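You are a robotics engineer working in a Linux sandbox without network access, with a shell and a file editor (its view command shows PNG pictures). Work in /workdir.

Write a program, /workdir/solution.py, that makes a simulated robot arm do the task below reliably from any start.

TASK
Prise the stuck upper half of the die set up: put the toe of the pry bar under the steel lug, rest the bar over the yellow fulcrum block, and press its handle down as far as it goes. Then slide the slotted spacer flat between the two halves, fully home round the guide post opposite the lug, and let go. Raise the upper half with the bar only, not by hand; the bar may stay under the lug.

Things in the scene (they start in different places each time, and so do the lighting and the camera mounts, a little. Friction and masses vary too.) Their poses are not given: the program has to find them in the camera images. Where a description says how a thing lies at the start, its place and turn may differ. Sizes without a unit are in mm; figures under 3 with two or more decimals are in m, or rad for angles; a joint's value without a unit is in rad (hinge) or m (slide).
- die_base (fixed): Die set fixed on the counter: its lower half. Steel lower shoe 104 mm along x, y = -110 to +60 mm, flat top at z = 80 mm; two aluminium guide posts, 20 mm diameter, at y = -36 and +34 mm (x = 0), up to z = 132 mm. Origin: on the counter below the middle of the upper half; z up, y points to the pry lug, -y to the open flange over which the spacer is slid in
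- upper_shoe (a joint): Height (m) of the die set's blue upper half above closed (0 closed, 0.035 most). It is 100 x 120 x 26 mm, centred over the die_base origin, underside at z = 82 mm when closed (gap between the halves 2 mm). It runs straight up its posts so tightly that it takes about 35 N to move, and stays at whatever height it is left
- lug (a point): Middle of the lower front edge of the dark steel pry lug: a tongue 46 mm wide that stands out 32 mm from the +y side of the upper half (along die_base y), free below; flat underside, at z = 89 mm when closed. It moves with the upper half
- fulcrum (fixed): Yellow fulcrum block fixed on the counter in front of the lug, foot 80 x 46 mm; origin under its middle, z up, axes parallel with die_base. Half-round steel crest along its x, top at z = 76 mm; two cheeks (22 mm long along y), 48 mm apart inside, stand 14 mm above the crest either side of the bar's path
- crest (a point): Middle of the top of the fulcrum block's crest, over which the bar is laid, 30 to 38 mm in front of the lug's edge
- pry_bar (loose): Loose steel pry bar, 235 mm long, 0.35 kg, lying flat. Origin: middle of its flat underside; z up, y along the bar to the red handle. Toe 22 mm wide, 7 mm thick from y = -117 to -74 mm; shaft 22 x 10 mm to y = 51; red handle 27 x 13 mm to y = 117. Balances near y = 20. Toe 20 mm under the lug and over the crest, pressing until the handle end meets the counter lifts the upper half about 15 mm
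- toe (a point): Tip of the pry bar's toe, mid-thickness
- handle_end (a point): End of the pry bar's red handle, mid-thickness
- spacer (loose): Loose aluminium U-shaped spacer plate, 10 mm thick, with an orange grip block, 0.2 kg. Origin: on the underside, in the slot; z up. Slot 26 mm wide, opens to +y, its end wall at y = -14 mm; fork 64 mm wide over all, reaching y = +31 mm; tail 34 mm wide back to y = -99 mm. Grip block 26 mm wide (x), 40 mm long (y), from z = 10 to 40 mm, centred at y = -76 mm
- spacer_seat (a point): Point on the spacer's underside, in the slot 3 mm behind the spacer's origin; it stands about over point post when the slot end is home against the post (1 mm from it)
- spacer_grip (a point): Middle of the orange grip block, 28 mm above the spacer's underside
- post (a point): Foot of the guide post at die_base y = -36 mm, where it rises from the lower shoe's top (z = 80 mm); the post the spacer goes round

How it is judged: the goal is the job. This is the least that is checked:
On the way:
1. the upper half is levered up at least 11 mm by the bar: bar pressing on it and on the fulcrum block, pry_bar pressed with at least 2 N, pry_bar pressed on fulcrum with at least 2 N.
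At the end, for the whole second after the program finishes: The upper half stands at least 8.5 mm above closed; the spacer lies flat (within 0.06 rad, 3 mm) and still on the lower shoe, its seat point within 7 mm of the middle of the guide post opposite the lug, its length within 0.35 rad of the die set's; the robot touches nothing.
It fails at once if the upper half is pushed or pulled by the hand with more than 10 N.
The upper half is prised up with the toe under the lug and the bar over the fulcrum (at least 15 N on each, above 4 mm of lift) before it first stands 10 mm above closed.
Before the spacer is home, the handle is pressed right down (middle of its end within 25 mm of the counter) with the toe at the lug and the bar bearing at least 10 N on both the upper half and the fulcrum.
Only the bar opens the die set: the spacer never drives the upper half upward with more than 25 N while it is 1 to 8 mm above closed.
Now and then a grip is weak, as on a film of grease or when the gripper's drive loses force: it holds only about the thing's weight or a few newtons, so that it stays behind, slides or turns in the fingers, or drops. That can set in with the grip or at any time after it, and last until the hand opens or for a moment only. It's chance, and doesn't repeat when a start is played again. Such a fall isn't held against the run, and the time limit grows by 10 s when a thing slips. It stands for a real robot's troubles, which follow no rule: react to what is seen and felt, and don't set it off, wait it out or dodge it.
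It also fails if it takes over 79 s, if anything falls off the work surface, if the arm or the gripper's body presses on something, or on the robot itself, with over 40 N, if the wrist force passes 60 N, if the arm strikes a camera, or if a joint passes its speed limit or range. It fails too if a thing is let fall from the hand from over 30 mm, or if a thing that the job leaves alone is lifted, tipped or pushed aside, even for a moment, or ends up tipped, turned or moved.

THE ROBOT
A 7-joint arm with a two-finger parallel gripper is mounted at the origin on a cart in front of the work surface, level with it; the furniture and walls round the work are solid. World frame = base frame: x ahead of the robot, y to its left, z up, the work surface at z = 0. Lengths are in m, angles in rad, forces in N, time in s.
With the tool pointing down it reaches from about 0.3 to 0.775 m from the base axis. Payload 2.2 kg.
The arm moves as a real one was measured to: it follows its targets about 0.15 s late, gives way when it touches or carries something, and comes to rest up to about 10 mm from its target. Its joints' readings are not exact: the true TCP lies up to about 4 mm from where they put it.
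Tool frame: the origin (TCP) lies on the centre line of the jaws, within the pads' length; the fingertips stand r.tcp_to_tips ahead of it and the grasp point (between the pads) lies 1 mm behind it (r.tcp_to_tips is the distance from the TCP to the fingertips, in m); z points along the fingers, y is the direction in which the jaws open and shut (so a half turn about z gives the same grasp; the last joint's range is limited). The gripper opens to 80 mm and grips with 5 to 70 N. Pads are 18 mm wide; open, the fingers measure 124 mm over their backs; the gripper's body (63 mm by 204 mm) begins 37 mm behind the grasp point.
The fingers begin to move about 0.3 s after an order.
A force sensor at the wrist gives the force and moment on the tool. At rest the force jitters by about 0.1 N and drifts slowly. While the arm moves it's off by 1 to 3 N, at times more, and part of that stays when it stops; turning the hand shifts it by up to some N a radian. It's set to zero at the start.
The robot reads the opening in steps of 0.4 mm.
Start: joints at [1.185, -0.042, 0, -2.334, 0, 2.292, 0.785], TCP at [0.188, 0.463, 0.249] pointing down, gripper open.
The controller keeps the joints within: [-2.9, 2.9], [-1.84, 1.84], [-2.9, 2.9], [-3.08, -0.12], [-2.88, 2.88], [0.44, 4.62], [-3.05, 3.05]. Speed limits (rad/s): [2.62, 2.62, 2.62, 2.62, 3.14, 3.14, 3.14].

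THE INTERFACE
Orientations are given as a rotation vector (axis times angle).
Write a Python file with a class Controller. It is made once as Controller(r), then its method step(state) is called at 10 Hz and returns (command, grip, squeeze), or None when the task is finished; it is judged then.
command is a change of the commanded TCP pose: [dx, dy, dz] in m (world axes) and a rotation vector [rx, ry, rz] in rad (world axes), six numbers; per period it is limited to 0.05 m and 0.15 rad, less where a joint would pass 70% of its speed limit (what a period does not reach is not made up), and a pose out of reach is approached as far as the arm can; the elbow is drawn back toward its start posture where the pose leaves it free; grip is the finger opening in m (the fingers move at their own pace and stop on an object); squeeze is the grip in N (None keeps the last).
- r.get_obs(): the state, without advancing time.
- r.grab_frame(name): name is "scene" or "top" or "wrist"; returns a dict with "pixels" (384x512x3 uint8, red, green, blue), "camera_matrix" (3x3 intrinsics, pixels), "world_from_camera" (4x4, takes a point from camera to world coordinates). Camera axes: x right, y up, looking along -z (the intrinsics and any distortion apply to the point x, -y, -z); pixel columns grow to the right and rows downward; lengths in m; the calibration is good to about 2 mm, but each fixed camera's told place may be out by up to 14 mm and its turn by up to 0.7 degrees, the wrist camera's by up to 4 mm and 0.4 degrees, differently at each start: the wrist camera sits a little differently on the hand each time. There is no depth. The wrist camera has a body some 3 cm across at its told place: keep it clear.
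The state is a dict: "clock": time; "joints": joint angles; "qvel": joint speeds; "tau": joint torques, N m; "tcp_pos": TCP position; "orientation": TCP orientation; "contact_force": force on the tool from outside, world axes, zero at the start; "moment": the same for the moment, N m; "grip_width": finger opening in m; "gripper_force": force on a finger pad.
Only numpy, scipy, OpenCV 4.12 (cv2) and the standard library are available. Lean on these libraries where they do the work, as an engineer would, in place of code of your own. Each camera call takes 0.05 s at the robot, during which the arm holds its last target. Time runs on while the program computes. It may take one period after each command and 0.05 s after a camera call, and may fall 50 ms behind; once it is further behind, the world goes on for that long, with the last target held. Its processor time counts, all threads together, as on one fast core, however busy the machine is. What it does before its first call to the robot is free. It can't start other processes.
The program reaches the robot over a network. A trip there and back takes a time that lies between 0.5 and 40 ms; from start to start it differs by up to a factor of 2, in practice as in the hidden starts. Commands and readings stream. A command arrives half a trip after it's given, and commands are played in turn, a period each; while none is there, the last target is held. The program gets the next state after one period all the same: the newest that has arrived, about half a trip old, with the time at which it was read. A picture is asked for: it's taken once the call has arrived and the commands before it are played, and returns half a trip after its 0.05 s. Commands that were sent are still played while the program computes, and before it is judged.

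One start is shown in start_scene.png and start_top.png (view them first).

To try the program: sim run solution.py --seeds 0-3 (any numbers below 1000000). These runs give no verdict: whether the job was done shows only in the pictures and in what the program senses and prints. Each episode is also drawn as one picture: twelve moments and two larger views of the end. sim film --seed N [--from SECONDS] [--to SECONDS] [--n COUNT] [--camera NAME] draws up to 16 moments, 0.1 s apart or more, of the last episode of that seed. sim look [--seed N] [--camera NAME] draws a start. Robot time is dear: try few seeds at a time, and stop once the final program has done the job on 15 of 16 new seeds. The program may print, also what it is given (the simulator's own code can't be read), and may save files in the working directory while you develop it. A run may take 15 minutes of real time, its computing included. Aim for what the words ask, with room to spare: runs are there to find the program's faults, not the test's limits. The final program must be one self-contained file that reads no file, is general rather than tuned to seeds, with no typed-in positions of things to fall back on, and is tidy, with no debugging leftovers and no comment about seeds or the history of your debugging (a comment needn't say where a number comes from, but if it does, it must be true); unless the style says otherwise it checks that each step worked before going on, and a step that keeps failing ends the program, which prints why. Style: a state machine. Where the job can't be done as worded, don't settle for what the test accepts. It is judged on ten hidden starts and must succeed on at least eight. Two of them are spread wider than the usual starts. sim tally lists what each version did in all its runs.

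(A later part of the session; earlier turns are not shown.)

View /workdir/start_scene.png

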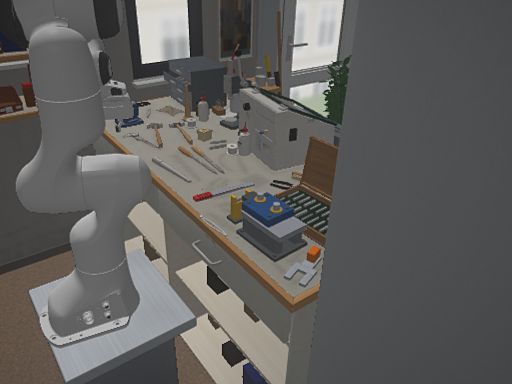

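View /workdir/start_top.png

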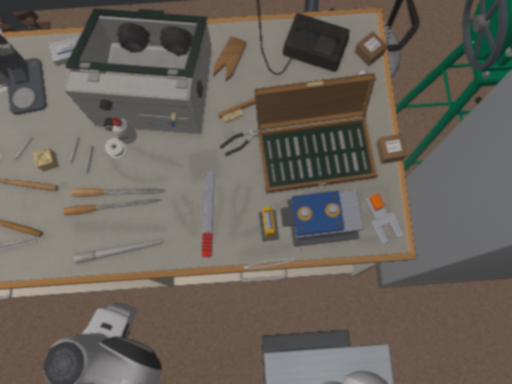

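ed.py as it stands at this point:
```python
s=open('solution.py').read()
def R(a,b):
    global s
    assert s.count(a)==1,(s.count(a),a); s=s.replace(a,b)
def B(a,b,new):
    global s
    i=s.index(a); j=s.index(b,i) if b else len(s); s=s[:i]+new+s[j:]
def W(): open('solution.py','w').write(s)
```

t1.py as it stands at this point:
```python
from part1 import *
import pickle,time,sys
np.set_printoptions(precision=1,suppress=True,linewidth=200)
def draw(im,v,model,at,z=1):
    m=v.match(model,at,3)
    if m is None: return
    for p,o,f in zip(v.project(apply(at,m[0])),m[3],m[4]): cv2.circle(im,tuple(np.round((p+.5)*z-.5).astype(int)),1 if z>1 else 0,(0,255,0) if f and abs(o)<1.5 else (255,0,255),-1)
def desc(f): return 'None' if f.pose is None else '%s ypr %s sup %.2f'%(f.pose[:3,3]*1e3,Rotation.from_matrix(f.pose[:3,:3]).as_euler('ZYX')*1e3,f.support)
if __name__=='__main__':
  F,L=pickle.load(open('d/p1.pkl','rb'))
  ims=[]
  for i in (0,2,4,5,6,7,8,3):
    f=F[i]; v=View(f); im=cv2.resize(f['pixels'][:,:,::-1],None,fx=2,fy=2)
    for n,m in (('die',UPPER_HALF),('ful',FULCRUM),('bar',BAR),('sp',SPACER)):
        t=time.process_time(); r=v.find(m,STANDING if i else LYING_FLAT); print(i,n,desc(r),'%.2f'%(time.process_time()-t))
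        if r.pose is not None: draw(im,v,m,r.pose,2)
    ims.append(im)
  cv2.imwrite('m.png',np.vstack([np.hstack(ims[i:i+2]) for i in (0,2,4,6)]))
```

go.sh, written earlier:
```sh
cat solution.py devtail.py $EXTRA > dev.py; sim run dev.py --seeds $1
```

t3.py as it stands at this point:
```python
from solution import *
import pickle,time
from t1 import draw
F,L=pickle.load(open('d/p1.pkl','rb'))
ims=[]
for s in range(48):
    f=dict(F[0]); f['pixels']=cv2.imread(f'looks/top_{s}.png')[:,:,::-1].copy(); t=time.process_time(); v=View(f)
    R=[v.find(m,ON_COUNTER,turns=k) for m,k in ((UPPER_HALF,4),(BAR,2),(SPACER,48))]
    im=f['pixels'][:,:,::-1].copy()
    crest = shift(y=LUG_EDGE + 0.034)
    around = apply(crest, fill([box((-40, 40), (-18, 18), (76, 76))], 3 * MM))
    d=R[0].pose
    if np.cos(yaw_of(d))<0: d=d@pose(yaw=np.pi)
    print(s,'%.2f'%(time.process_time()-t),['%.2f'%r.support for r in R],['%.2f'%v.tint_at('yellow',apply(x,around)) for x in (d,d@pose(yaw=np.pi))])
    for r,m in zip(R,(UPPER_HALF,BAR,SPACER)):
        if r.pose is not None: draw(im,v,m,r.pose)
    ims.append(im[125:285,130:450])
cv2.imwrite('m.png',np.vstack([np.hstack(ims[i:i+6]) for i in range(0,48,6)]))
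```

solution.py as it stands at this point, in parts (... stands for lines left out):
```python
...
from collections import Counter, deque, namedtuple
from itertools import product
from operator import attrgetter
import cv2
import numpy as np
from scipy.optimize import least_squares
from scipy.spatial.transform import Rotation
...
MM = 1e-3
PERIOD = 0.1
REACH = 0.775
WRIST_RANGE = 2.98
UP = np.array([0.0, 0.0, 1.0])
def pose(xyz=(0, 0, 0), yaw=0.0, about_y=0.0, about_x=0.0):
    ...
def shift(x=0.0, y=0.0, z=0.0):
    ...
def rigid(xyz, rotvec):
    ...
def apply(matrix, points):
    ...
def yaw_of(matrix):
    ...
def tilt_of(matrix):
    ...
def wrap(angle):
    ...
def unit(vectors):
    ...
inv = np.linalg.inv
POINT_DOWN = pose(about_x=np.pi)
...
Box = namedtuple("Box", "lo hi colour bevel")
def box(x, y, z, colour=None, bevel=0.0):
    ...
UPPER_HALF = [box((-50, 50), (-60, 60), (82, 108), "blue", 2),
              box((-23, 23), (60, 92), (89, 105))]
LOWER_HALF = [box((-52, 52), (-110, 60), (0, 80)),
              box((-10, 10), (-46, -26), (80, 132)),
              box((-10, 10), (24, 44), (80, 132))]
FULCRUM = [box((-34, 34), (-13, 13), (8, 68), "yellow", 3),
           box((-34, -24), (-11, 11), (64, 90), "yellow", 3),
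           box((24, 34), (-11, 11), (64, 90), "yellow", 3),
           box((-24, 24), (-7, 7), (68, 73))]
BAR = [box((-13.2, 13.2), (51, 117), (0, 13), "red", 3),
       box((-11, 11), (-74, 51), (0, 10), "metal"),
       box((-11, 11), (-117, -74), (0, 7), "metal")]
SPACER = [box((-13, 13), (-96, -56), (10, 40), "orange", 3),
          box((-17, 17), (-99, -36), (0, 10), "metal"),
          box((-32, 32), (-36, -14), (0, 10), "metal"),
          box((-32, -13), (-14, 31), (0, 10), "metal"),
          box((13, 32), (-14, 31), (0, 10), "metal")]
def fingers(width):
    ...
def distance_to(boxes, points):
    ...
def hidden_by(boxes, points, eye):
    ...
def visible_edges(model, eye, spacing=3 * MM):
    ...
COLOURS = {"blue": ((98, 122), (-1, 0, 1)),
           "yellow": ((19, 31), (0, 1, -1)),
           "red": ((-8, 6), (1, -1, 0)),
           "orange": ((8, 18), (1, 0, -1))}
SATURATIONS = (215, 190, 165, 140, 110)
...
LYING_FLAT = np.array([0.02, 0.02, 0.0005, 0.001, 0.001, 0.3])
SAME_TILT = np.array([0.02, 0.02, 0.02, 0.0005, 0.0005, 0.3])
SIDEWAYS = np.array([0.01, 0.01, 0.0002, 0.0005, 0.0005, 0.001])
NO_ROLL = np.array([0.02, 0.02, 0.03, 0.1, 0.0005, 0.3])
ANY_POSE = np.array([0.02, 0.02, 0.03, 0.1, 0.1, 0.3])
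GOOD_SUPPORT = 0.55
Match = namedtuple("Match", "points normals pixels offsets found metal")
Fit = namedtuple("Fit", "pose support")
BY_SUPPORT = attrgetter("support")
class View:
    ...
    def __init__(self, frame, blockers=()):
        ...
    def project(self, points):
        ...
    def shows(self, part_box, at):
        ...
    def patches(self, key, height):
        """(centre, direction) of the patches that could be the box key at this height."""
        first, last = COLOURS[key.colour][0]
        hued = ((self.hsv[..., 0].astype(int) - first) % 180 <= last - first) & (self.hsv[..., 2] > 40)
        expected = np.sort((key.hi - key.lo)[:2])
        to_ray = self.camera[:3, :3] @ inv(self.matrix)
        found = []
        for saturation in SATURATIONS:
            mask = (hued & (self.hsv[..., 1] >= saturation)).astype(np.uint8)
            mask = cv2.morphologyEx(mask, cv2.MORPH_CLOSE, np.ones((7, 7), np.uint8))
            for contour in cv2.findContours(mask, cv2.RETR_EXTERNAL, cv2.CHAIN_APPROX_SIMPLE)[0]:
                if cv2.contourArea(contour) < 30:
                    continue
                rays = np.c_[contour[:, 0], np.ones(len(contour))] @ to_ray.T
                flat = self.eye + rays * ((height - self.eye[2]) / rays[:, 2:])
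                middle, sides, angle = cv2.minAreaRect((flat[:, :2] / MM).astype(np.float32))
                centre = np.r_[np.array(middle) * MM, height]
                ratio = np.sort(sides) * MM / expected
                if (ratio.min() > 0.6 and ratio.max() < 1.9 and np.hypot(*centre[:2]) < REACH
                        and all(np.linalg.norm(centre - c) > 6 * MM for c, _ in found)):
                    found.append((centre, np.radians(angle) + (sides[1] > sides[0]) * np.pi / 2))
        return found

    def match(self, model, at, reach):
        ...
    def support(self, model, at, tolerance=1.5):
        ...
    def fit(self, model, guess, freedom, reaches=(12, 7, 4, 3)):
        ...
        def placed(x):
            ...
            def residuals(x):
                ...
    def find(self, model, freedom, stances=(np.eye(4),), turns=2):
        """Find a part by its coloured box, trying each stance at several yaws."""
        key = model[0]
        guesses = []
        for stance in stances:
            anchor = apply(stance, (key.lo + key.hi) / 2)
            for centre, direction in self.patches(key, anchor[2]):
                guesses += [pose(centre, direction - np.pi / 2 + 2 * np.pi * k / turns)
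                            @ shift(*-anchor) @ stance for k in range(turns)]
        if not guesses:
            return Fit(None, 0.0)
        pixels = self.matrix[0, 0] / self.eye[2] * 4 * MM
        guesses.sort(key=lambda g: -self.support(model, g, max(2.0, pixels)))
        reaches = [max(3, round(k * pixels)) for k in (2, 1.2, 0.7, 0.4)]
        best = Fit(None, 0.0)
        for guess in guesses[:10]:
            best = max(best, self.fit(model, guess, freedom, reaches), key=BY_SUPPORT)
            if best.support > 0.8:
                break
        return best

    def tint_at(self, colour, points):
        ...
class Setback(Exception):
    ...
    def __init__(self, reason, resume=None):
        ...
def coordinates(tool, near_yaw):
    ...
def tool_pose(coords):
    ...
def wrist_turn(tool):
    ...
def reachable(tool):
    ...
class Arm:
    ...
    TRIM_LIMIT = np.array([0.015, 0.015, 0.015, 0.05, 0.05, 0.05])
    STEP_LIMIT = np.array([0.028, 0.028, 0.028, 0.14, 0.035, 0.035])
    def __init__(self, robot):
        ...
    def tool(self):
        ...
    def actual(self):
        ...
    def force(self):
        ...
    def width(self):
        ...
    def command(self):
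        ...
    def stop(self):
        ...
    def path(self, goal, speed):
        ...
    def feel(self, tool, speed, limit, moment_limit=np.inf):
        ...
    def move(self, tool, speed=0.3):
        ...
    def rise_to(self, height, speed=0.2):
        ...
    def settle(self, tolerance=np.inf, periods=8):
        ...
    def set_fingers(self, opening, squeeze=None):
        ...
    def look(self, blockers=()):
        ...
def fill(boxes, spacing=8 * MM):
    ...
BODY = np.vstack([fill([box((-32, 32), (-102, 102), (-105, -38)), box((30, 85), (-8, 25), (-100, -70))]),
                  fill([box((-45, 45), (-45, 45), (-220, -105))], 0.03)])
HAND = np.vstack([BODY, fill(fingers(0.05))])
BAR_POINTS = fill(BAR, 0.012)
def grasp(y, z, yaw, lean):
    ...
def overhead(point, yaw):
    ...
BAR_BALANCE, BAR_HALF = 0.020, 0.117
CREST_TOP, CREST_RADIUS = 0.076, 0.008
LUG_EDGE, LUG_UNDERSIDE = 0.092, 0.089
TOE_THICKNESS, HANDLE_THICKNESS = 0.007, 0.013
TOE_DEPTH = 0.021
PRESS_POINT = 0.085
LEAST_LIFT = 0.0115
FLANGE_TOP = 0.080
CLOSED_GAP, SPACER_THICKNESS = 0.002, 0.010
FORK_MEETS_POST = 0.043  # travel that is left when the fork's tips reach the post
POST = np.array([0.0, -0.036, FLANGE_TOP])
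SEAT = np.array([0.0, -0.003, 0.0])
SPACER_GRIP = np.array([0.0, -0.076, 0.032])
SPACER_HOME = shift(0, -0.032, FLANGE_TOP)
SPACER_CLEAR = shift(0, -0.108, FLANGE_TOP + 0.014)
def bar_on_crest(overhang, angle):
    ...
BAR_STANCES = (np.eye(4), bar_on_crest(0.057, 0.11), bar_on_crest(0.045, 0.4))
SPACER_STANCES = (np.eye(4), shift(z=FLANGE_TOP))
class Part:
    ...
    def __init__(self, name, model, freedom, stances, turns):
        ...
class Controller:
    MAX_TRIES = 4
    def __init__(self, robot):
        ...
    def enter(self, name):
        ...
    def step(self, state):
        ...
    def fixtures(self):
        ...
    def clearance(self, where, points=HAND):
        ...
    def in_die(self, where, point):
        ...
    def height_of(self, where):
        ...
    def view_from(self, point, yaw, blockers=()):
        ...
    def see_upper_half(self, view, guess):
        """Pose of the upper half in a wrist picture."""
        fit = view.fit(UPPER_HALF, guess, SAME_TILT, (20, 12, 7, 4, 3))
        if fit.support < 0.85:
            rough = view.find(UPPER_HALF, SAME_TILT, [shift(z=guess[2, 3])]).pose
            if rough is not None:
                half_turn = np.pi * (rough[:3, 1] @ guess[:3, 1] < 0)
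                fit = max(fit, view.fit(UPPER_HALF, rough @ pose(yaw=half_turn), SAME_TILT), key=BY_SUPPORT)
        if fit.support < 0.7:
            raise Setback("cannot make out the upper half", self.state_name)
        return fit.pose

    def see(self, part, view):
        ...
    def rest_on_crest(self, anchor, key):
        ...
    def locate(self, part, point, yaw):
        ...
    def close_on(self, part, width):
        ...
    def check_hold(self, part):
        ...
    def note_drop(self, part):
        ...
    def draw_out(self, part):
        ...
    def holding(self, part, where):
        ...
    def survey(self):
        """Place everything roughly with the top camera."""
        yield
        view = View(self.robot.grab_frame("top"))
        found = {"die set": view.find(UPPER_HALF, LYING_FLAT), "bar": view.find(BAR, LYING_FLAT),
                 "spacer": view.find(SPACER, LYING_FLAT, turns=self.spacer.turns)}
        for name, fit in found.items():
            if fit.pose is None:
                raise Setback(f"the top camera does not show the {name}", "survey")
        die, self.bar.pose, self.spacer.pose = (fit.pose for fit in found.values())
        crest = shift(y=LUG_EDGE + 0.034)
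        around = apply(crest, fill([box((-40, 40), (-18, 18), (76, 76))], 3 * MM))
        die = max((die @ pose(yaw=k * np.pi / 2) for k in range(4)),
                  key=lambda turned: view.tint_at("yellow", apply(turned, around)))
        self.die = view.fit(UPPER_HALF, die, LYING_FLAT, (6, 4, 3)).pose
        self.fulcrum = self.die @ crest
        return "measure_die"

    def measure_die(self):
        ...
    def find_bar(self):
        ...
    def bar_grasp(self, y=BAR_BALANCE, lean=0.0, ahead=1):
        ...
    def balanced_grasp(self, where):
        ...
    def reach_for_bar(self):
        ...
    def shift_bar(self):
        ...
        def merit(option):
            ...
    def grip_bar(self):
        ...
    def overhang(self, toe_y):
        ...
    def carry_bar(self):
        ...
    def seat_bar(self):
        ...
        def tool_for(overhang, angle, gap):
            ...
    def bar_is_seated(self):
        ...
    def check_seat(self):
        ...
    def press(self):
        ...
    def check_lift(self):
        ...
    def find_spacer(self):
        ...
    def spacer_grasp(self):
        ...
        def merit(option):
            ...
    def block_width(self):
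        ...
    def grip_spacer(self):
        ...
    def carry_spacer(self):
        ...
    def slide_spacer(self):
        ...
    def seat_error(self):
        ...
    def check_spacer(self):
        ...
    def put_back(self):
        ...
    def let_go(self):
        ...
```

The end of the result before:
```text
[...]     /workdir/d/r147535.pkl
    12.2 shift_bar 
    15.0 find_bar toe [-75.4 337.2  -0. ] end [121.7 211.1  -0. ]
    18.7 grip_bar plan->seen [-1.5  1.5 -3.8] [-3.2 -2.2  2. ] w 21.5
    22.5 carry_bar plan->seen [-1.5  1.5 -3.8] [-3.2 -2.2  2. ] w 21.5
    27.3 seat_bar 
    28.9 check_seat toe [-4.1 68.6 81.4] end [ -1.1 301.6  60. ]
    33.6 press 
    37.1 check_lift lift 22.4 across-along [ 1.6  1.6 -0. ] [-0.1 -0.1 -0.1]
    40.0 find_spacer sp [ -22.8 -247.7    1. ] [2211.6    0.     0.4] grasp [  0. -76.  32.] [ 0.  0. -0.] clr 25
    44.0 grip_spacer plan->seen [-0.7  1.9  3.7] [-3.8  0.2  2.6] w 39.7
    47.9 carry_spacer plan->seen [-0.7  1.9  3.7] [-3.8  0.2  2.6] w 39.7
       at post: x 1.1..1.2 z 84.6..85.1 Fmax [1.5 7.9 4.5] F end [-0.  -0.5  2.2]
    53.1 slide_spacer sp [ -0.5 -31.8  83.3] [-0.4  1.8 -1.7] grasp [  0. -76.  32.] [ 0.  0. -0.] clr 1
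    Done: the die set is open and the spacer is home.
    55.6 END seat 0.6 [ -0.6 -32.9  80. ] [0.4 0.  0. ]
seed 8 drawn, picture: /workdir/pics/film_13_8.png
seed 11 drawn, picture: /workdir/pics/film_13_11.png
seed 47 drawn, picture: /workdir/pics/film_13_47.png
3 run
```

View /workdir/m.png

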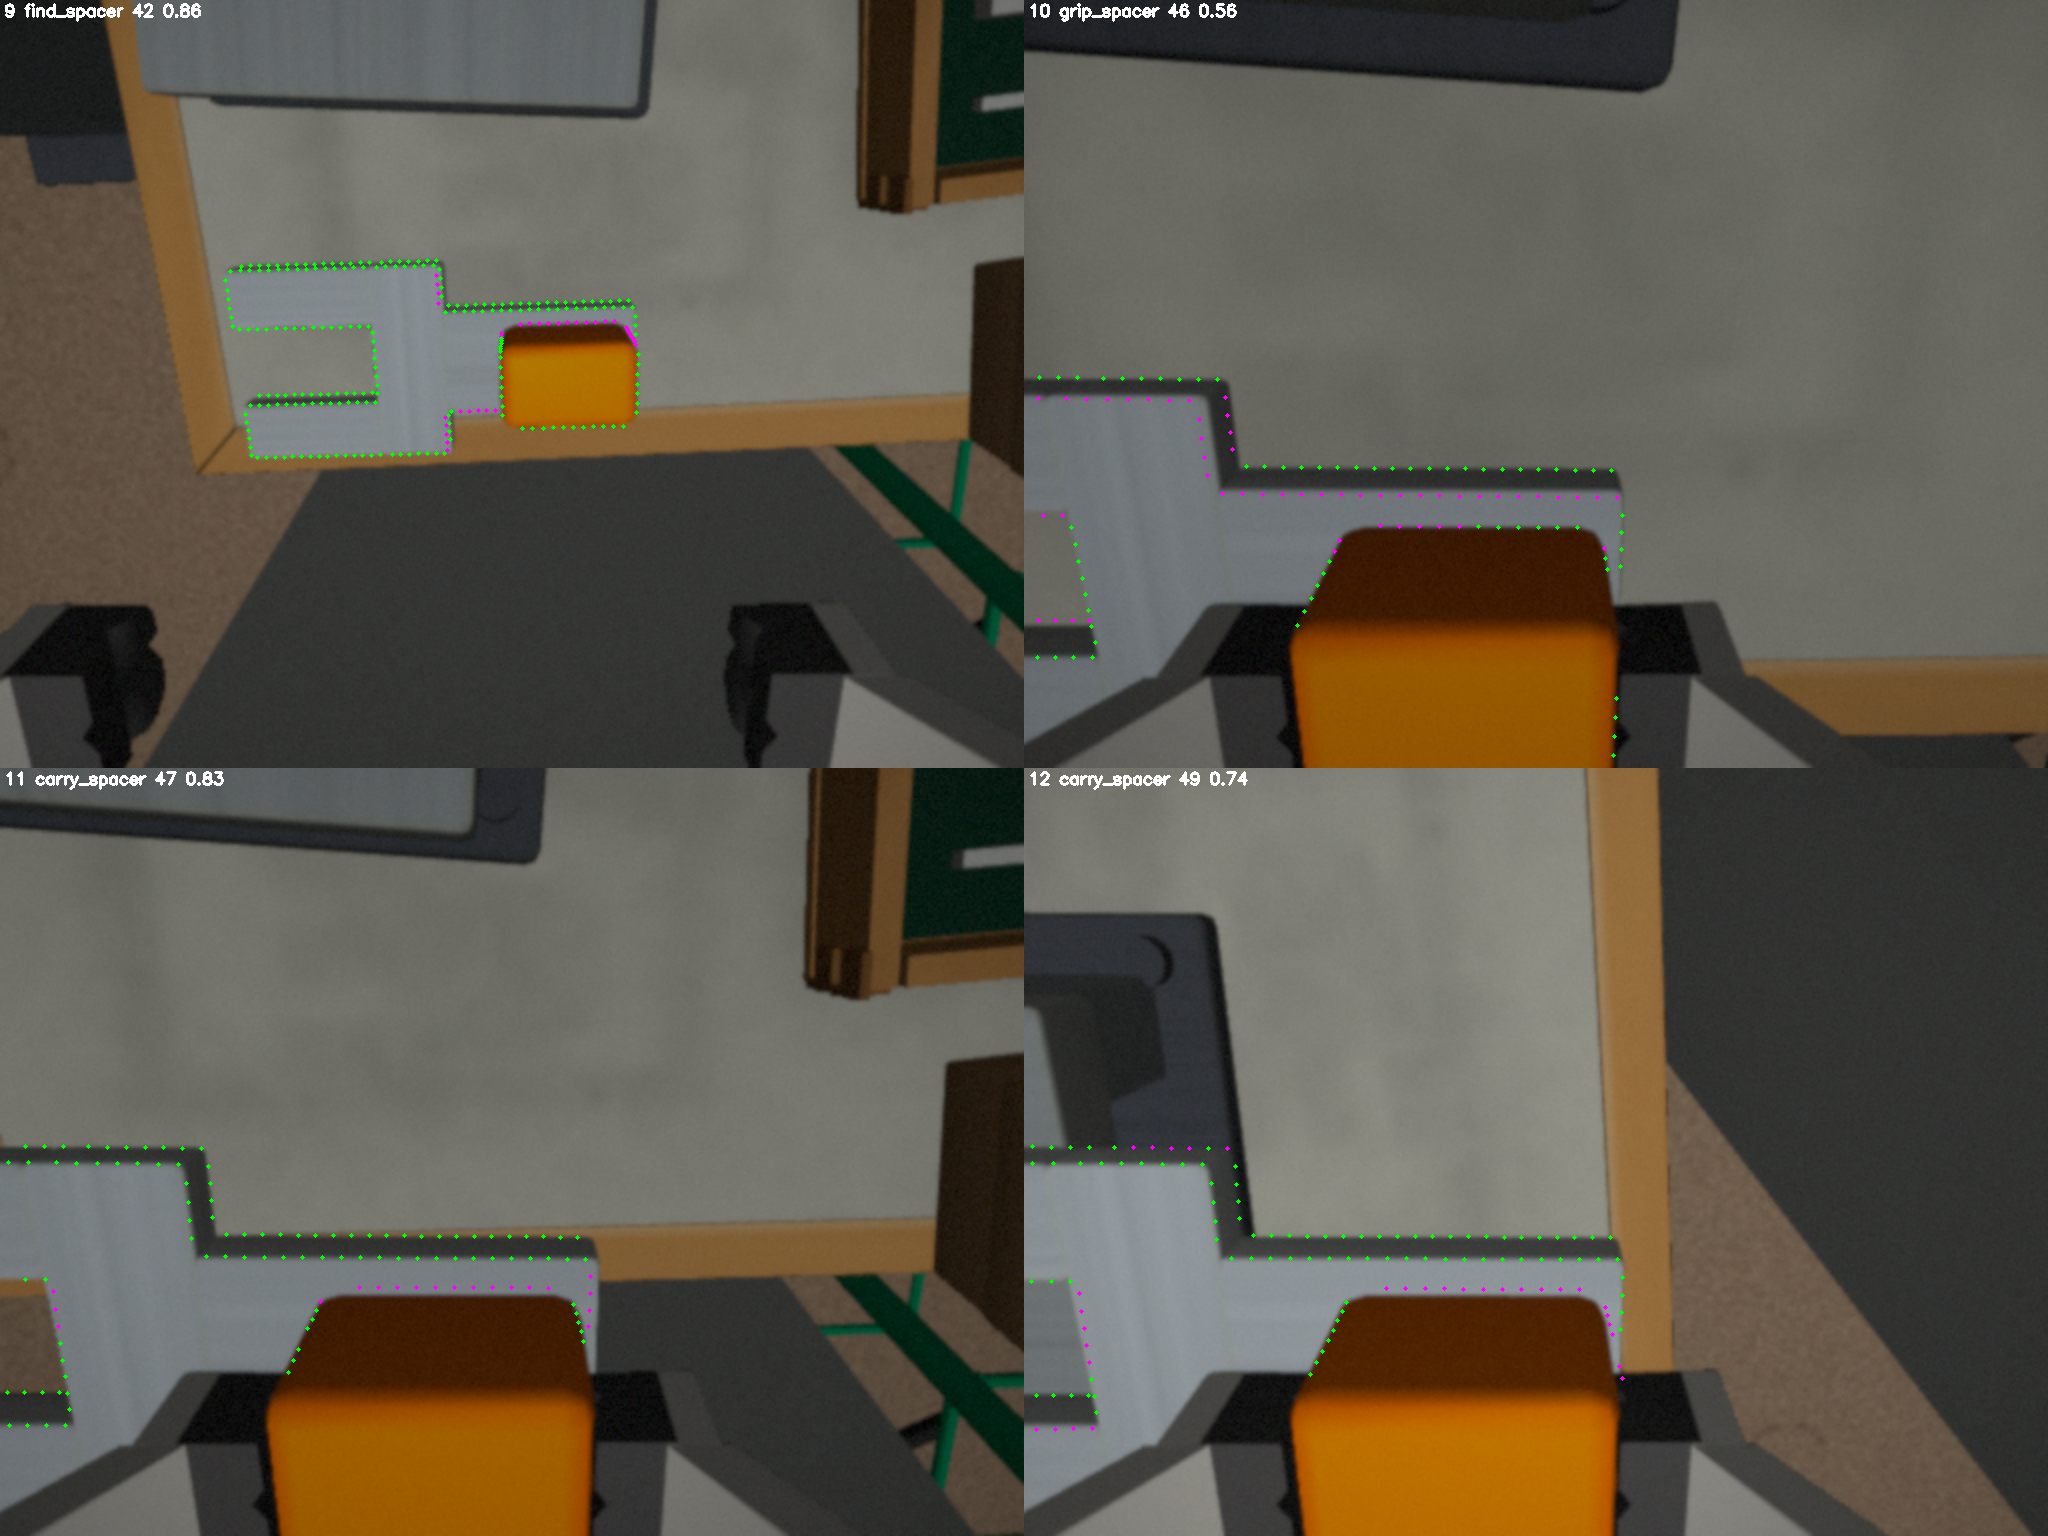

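```bash
cd /workdir; python3 - <<'E'
from ed import *
R('(10, 40), "orange", 3','(12, 40), "orange", 3')
R('"orange": ((8, 18)','"orange": ((8, 21)')
W()
E
sh go.sh 100-105 | cut -c1-150
```

```text
seed 100: ran (46.25 s, 0.53 s of it while the program computed)
  peaks (forces smoothed over 0.04 s; joint_speed as a share of its limit): {'wrist_N': 27.18, 'joint_speed': 0.52}
  printed:
    0.2 survey 
    3.7 measure_die die [501.6  50.4  -2.1] [-138.8   -0.     0. ] ful [ -0.3 129.8  -0. ]
    5.8 find_bar toe [153.6 150.3   0. ] end [ 78.2 371.8  -0. ]
    9.6 grip_bar plan->seen [-1.2  0.3  0.3] [-0.7 -0.3 -0.9] w 21.5
    /workdir/d/r148215.pkl
    12.4 carry_bar plan->seen [-1.2  0.3  0.3] [-0.7 -0.3 -0.9] w 21.5
    17.1 seat_bar 
    18.7 check_seat toe [ 1.  69.3 81.5] end [  2.  302.3  60.3]
    23.1 press 
    26.6 check_lift lift 22.3 across-along [-1.2  4.  -0. ] [ 0.3 -0.1 -0. ]
    29.3 find_spacer sp [ -53.2 -214.9    0.9] [1832.5   -0.     0.4] grasp [  0. -76.  32.] [ 0.  0. -0.] clr 23
    33.2 grip_spacer plan->seen [-0.3  1.5  2.6] [ 2.5 -0.   2.9] w 39.7
    37.0 carry_spacer plan->seen [-0.3  1.5  2.6] [ 2.5 -0.   2.9] w 39.7
       at post: x 1.2..1.4 z 84.7..85.1 Fmax [ 2.6 10.3  7.7] F end [ 0.4 -0.5  2.8]
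    42.3 slide_spacer sp [ -1.3 -32.1  82.7] [-1.2  3.9 -2.7] grasp [  0. -76.  32.] [ 0.  0. -0.] clr 1
    Done: the die set is open and the spacer is home.
    44.8 END seat 1.0 [ -0.9 -32.7  80.1] [-9.4  0.   0.1]
seed 101: ran (46.69 s, 0.58 s of it while the program computed)
  peaks (forces smoothed over 0.04 s; joint_speed as a share of its limit): {'wrist_N': 30.36, 'joint_speed': 0.51}
  printed:
    0.2 survey 
    3.7 measure_die die [508.6  28.6  -1.1] [35.4 -0.   0.1] ful [ -0.2 132.    0. ]
    6.1 find_bar toe [140.6 166.6  -0. ] end [124.1 400.   -0. ]
    9.9 grip_bar plan->seen [-0.5  1.4  0.1] [ 3.8  1.9 -0.4] w 21.5
    /workdir/d/r148186.pkl
    12.6 carry_bar plan->seen [-0.5  1.4  0.1] [ 3.8  1.9 -0.4] w 21.5
    17.4 seat_bar 
    19.4 check_seat toe [ 0.7 68.4 82.4] end [  1.9 301.2  59. ]
    24.0 press 
    27.5 check_lift lift 24.8 across-along [-1.6  3.5 -0. ] [-0.1 -0.1  0.1]
    30.6 find_spacer sp [ -95.2 -180.     0.8] [848.1   0.1   0.1] grasp [  0. -76.  32.] [1570.8    0.    -0. ] clr 23
    34.5 grip_spacer plan->seen [-1.2  1.8  3.4] [4.7 1.9 2.9] w 25.7
    37.6 carry_spacer plan->seen [-1.2  1.8  3.4] [4.7 1.9 2.9] w 25.7
       at post: x 0.1..0.3 z 85.0..86.3 Fmax [1.  5.5 4.2] F end [-0.  -0.5  1.8]
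    42.9 slide_spacer sp [  1.1 -30.7  83.2] [ 0.9 -2.2 -2.1] grasp [  0. -76.  32.] [1570.8    0.    -0. ] clr 25
    Done: the die set is open and the spacer is home.
    45.3 END seat 1.1 [  1.1 -33.1  79.9] [23.5 -0.2 -0.1]
seed 102: ran (3.61 s, 1.48 s of it while the program computed)
  peaks (forces smoothed over 0.04 s; joint_speed as a share of its limit): {'wrist_N': 0.04, 'joint_speed': 0.0}
  printed:
    0.2 s, survey: the top camera does not show the bar
    0.2 survey 
    0.7 s, survey: the top camera does not show the die set
    0.7 survey 
    1.2 s, survey: the top camera does not show the die set
    1.2 survey 
    1.7 s, survey: the top camera does not show the bar
    Giving up: survey failed 4 times.
    /workdir/d/r148153.pkl
seed 103: ran (46.04 s, 0.53 s of it while the program computed)
  peaks (forces smoothed over 0.04 s; joint_speed as a share of its limit): {'wrist_N': 32.34, 'joint_speed': 0.6}
  printed:
    0.2 survey 
    3.6 measure_die die [478.6  14.4  -2.4] [109.3   0.    0.1] ful [ -0.  124.9   0. ]
    6.0 find_bar toe [ -5.3 295.9   0. ] end [226.5 328.3   0. ]
    9.7 grip_bar plan->seen [ 1.1  0.9 -0.9] [-1.2 -0.4 -1.2] w 21.5
    /workdir/d/r148189.pkl
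    13.1 carry_bar plan->seen [ 1.1  0.9 -0.9] [-1.2 -0.4 -1.2] w 21.5
    18.0 seat_bar 
    19.6 check_seat toe [-4.6 69.3 81.5] end [ -1.4 302.1  58.4]
    24.2 press 
    27.7 check_lift lift 20.2 across-along [-3.   2.4 -0. ] [-0.3 -0.1 -0. ]
    29.7 find_spacer sp [ -15.9 -215.2    1.1] [1088.8    0.1    0.4] grasp [  0. -76.  32.] [ 0.  0. -0.] clr 65
    33.6 grip_spacer plan->seen [-0.3 -0.5  2.7] [1.2 0.5 1.5] w 39.7
    36.9 carry_spacer plan->seen [-0.3 -0.5  2.7] [1.2 0.5 1.5] w 39.7
       at post: x -0.1..0.4 z 85.4..86.0 Fmax [0.7 7.3 3.9] F end [0.3 0.2 2.1]
    42.1 slide_spacer sp [  0.7 -32.   82.6] [-1.  -2.5 -1.3] grasp [  0. -76.  32.] [ 0.  0. -0.] clr 1
    Done: the die set is open and the spacer is home.
    44.6 END seat 0.6 [  0.6 -32.7  80.1] [-8.   0.2  0. ]
seed 104: ran (56.91 s, 0.5 s of it while the program computed)
  peaks (forces smoothed over 0.04 s; joint_speed as a share of its limit): {'wrist_N': 29.64, 'joint_speed': 0.53}
  printed:
    0.2 survey 
    3.4 measure_die die [501.8  59.4  -0.5] [-110.7   -0.     0. ] ful [ -0.3 130.    0. ]
    6.3 find_bar toe [-69.5 280.5   0. ] end [128.1 155.2  -0. ]
    /workdir/d/r148263.pkl
    12.5 shift_bar 
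    15.4 find_bar toe [-69.3 340.2   0. ] end [127.6 213.7   0. ]
    19.2 grip_bar plan->seen [-1.7  0.9  0.1] [ 2.3 -2.3  2. ] w 21.5
    23.0 carry_bar plan->seen [-1.7  0.9  0.1] [ 2.3 -2.3  2. ] w 21.5
    27.8 seat_bar 
    29.4 check_seat toe [-4.3 69.  81.7] end [ -1.8 302.   59.9]
    34.1 press 
    37.6 check_lift lift 22.1 across-along [-0.4  4.1 -0. ] [ 1.5 -0.1 -0. ]
    40.2 find_spacer sp [ -24.  -212.3    0.8] [1725.    -0.1    0.4] grasp [  0. -76.  32.] [ 0.  0. -0.] clr 23
    44.1 grip_spacer plan->seen [-1.6  2.2  1.4] [4.7 2.7 1.8] w 39.7
    47.8 carry_spacer plan->seen [-1.6  2.2  1.4] [4.7 2.7 1.8] w 39.7
       at post: x 0.9..1.1 z 84.9..85.3 Fmax [1.6 8.1 4.2] F end [-0.2 -0.3  2.1]
    53.1 slide_spacer sp [ -1.8 -31.8  82.3] [-0.7  5.2 -2.6] grasp [  0. -76.  32.] [ 0.  0. -0.] clr 1
    Done: the die set is open and the spacer is home.
    55.5 END seat 1.3 [ -1.3 -32.6  79.9] [-5.1 -0.  -0. ]
seed 105: ran (54.38 s, 0.35 s of it while the program computed)
  peaks (forces smoothed over 0.04 s; joint_speed as a share of its limit): {'wrist_N': 31.18, 'joint_speed': 0.48}
  printed:
    0.2 survey 
    3.6 measure_die die [472.8 -27.3  -2.8] [10.6  0.   0.1] ful [ -0.2 126.4   0. ]
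    6.0 find_bar toe [-61.7 241.5   0. ] end [170.5 270.4   0. ]
    9.8 grip_bar plan->seen [ 2.7  0.8 -0.1] [-3.6 -1.6 -1.5] w 21.5
    10.4 s, carry_bar: the bar slipped out of the fingers
    10.4 carry_bar plan->seen [ 2.7  0.8 -0.1] [-3.6 -1.6 -1.5] w 2.3
    /workdir/d/r148580.pkl
    12.6 let_go 
    13.8 find_bar toe [-52.  238.3   0. ] end [179.7 270.8   0. ]
    17.6 grip_bar plan->seen [ 2.7  0.8 -0.3] [-3.7  1.8 -1.7] w 21.5
    21.0 carry_bar plan->seen [ 2.7  0.8 -0.3] [-3.7  1.8 -1.7] w 21.5
    25.7 seat_bar 
    27.2 check_seat toe [-2.3 70.7 79.8] end [  1.  304.1  63.8]
    32.0 press 
    35.5 check_lift lift 25.6 across-along [-2.2 -1.6  0. ] [ 0.4 -0.1  0. ]
    38.0 find_spacer sp [  -2.4 -175.7    1.2] [-1539.2     0.      0.4] grasp [  0. -76.  32.] [ 0.  0. -0.] clr 33
    41.8 grip_spacer plan->seen [-0.5 -2.6  3.7] [ 8.6 -0.3 -0.6] w 39.7
    45.3 carry_spacer plan->seen [-0.5 -2.6  3.7] [ 8.6 -0.3 -0.6] w 39.7
       at post: x -0.4..0.4 z 84.5..86.5 Fmax [1.4 8.5 4.7] F end [-0.  -0.1  1.9]
    50.5 slide_spacer sp [  0.6 -32.6  83.7] [-2.  -2.9 -2.8] grasp [  0. -76.  32.] [ 0.  0. -0.] clr 1
    Done: the die set is open and the spacer is home.
    53.0 END seat 0.8 [  0.8 -32.8  80. ] [-18.7   0.1  -0.1]
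seed 100 drawn, picture: /workdir/pics/film_19_100.png
seed 101 drawn, picture: /workdir/pics/film_19_101.png
seed 102 drawn, picture: /workdir/pics/film_19_102.png
seed 103 drawn, picture: /workdir/pics/film_19_103.png
seed 104 drawn, picture: /workdir/pics/film_19_104.png
seed 105 drawn, picture: /workdir/pics/film_19_105.png
6 run
```

```bash
cd /workdir; python3 - <<'E'
from solution import *
import pickle
L=pickle.load(open('d/r148153.pkl','rb')); f=L['frames'][0]
cv2.imwrite('m.png',cv2.resize(f['pixels'][:,:,::-1],None,fx=2.5,fy=2.5))
v=View(f)
for m,h in((UPPER_HALF,.095),(BAR,.006),(SPACER,.026)): print(v.patches(m[0],h))
print([(x[0],x[1],round(x[4],2)) for x in L['fits']])
E
```

View /workdir/m.png

```text
[(array([0.48451923, 0.05944954, 0.095     ]), np.float64(3.069271185237329))]
[]
[(array([ 0.54022095, -0.1299523 ,  0.026     ]), np.float64(1.2867689981154553)), (array([0.49144308, 0.01996097, 0.026     ]), np.float64(1.0230703769849159)), (array([0.49576062, 0.09320824, 0.026     ]), np.float64(1.3188804624332493))]
[(0, 'blue', np.float64(0.32)), (0, 'blue', np.float64(0.29)), (0, 'orange', np.float64(0.83)), (1, 'blue', 0.0), (1, 'blue', 0.0), (1, 'orange', np.float64(0.84)), (2, 'blue', 0.0), (2, 'blue', 0.0), (2, 'orange', np.float64(0.82)), (3, 'blue', np.float64(0.33)), (3, 'blue', np.float64(0.31)), (3, 'orange', np.float64(0.84))]
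```

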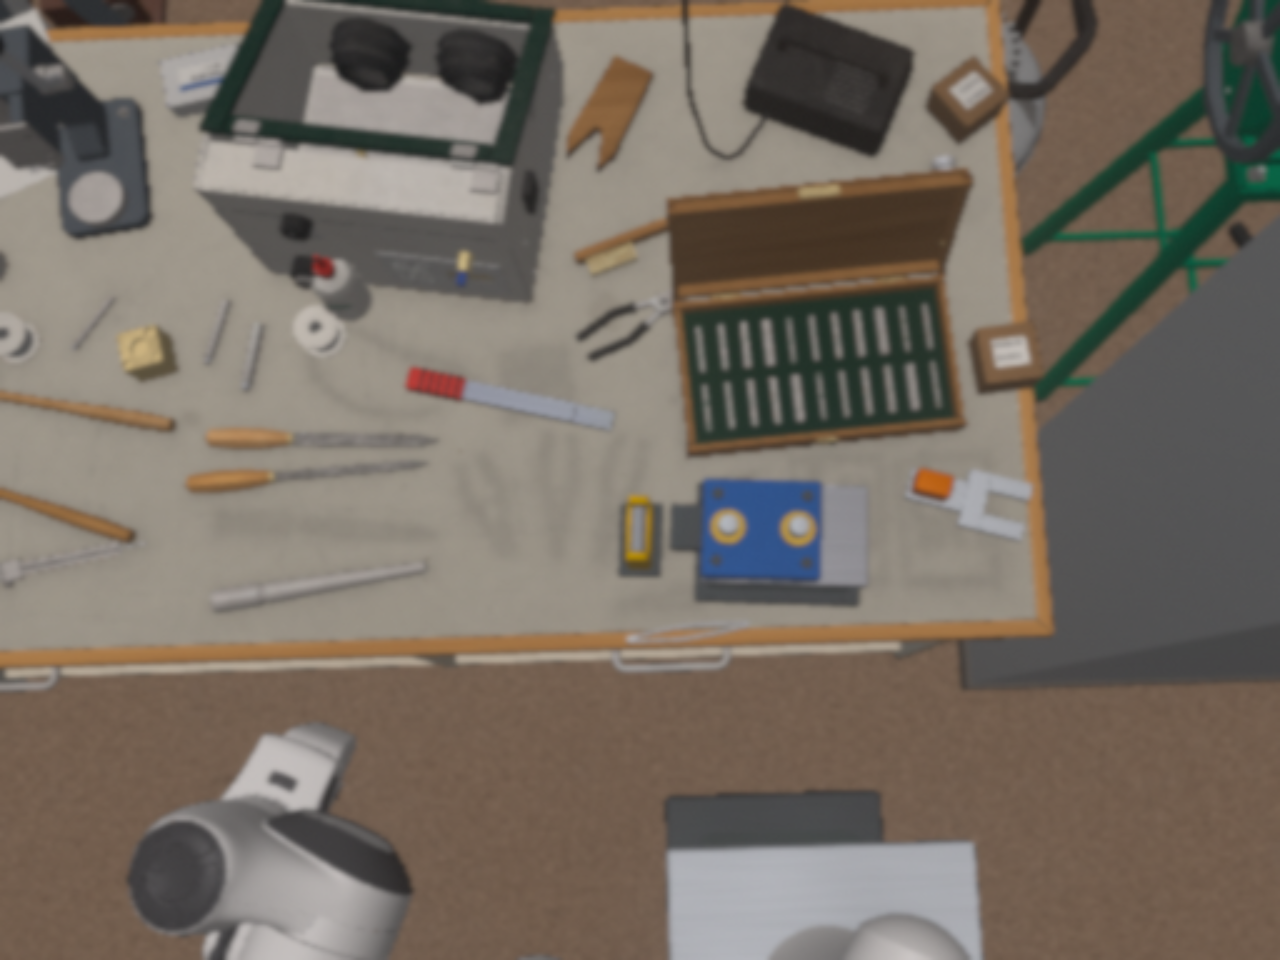

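```bash
cd /workdir; python3 - <<'E'
from ed import *
R("np.hypot(*centre[:2]) < REACH","np.hypot(*centre[:2]) < REACH + 0.13")
R("reaches = [max(3, round(k * pixels)) for k in (2, 1.2, 0.7, 0.4)]","reaches = [max(least, round(k * pixels)) for least, k in ((5, 2), (4, 1.2), (3, 0.7), (3, 0.4))]")
R("view.find(UPPER_HALF, LYING_FLAT)","view.find(UPPER_HALF, LYING_FLAT, turns=4)")
R("[shift(z=guess[2, 3])]).pose","[shift(z=guess[2, 3])], turns=4).pose")
W()
E
for s in $(seq 200 259); do f=$(sim look --seed $s --camera top | sed 's/picture: //'); mv $f looks/top_$s.png; done
cat > t7.py <<'E'
from solution import *
import pickle,glob,u
np.set_printoptions(precision=0,suppress=True,linewidth=200)
L=pickle.load(open('d/r148153.pkl','rb')); f0=L['frames'][0]
print('toolbox base',[u.onz(f0,a/2.5,b/2.5,0)*1e3 for a,b in((530,300),(400,288))],'bottle',u.onz(f0,345/2.5,300/2.5,0)*1e3,'corner',u.onz(f0,1052/2.5,632/2.5,0)*1e3,'box',u.onz(f0,690/2.5,452/2.5,0)*1e3)
for fn in glob.glob('d/r14[78]*.pkl'):
    f=pickle.load(open(fn,'rb'))['frames'][0]; print(f['camera_matrix'][0,0].round(),f['world_from_camera'][:3,3]*1e3,end=' | ')
print()
rows=[];ims=[]
from t1 import draw
for s in list(range(48))+list(range(200,260)):
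    f=dict(f0); f['pixels']=cv2.imread(f'looks/top_{s}.png')[:,:,::-1].copy(); v=View(f)
    R=[v.find(m,LYING_FLAT,turns=k) for m,k in ((UPPER_HALF,4),(BAR,2),(SPACER,48))]
    if any(r.pose is None for r in R): print('miss',s); continue
    c=apply(R[1].pose,(0,.02,0)); rows.append((s,*c[:2]*1e3,np.hypot(*c[:2])*1e3,np.degrees(yaw_of(R[1].pose)),*[100*r.support for r in R]))
    im=f['pixels'][:,:,::-1].copy()
    for r,m in zip(R,(UPPER_HALF,BAR,SPACER)): draw(im,v,m,r.pose)
    cv2.putText(im,str(s),(133,140),0,.5,(0,0,255),1)
    if s>=200: ims.append(im[125:285,130:450])
r=np.array(rows); print(r[np.argsort(-r[:,3])[:8]]); print(r[:,5:].min(0), r[np.argsort(r[:,6])[:4]], r[np.argsort(r[:,7])[:4]])
cv2.imwrite('m.png',np.vstack([np.hstack(ims[i:i+6]) for i in range(0,len(ims)//6*6,6)]))
E
python3 t7.py
```

View /workdir/m.png

```text
toolbox base [array([770., 307.,   0.]), array([790., 456.,   0.])] bottle [778. 519.   0.] corner [ 378. -251.    0.] box [587. 130.   0.]
515.0 [ 236.  138. 1384.] | 515.0 [ 236.  145. 1392.] | 515.0 [ 253.  155. 1378.] | 515.0 [ 244.  125. 1378.] | 515.0 [ 231.  131. 1376.] | 515.0 [ 234.  134. 1360.] | 515.0 [ 270.  130. 1390.] | 515.0 [ 234.  117. 1350.] | 515.0 [ 251.  124. 1366.] | 
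[[  28.   654.9  357.   745.9   -5.7   97.4   91.6   81.3]
 [  10.   640.8  353.5  731.9   10.9   92.2   95.4   92.3]
 [ 217.   660.2  309.1  729.  -166.8   97.4   96.6   84.4]
 [ 228.   679.2  261.4  727.7  -10.2   98.1   95.    76.7]
 [ 232.   654.6  315.7  726.8  -15.3   96.4   96.2   86.2]
 [  21.   622.5  373.5  725.9  -14.3   95.5   96.6   74.3]
 [  25.   653.1  316.1  725.6    6.8   96.1   91.2   87.3]
 [  24.   644.8  332.3  725.4    2.2   98.1   89.1   88.1]]
[85.7 30.  69. ] [[ 38.  569.  258.  624.8 -54.1  98.1  30.   85.8]
 [ 22.  602.3 276.5 662.7 -44.8  85.7  42.6  86.2]
 [ 32.  556.9 268.8 618.4 -70.8  96.8  76.4  93.9]
 [ 31.  582.  325.9 667.  -88.8  96.1  78.5  80.4]] [[ 223.   569.1  257.5  624.7 -132.8   92.9   91.7   69. ]
 [ 257.   533.4  298.7  611.3   51.1   92.    90.7   73.2]
 [  21.   622.5  373.5  725.9  -14.3   95.5   96.6   74.3]
 [  13.   557.6  398.4  685.3  -83.9   96.8   86.1   76. ]]
```

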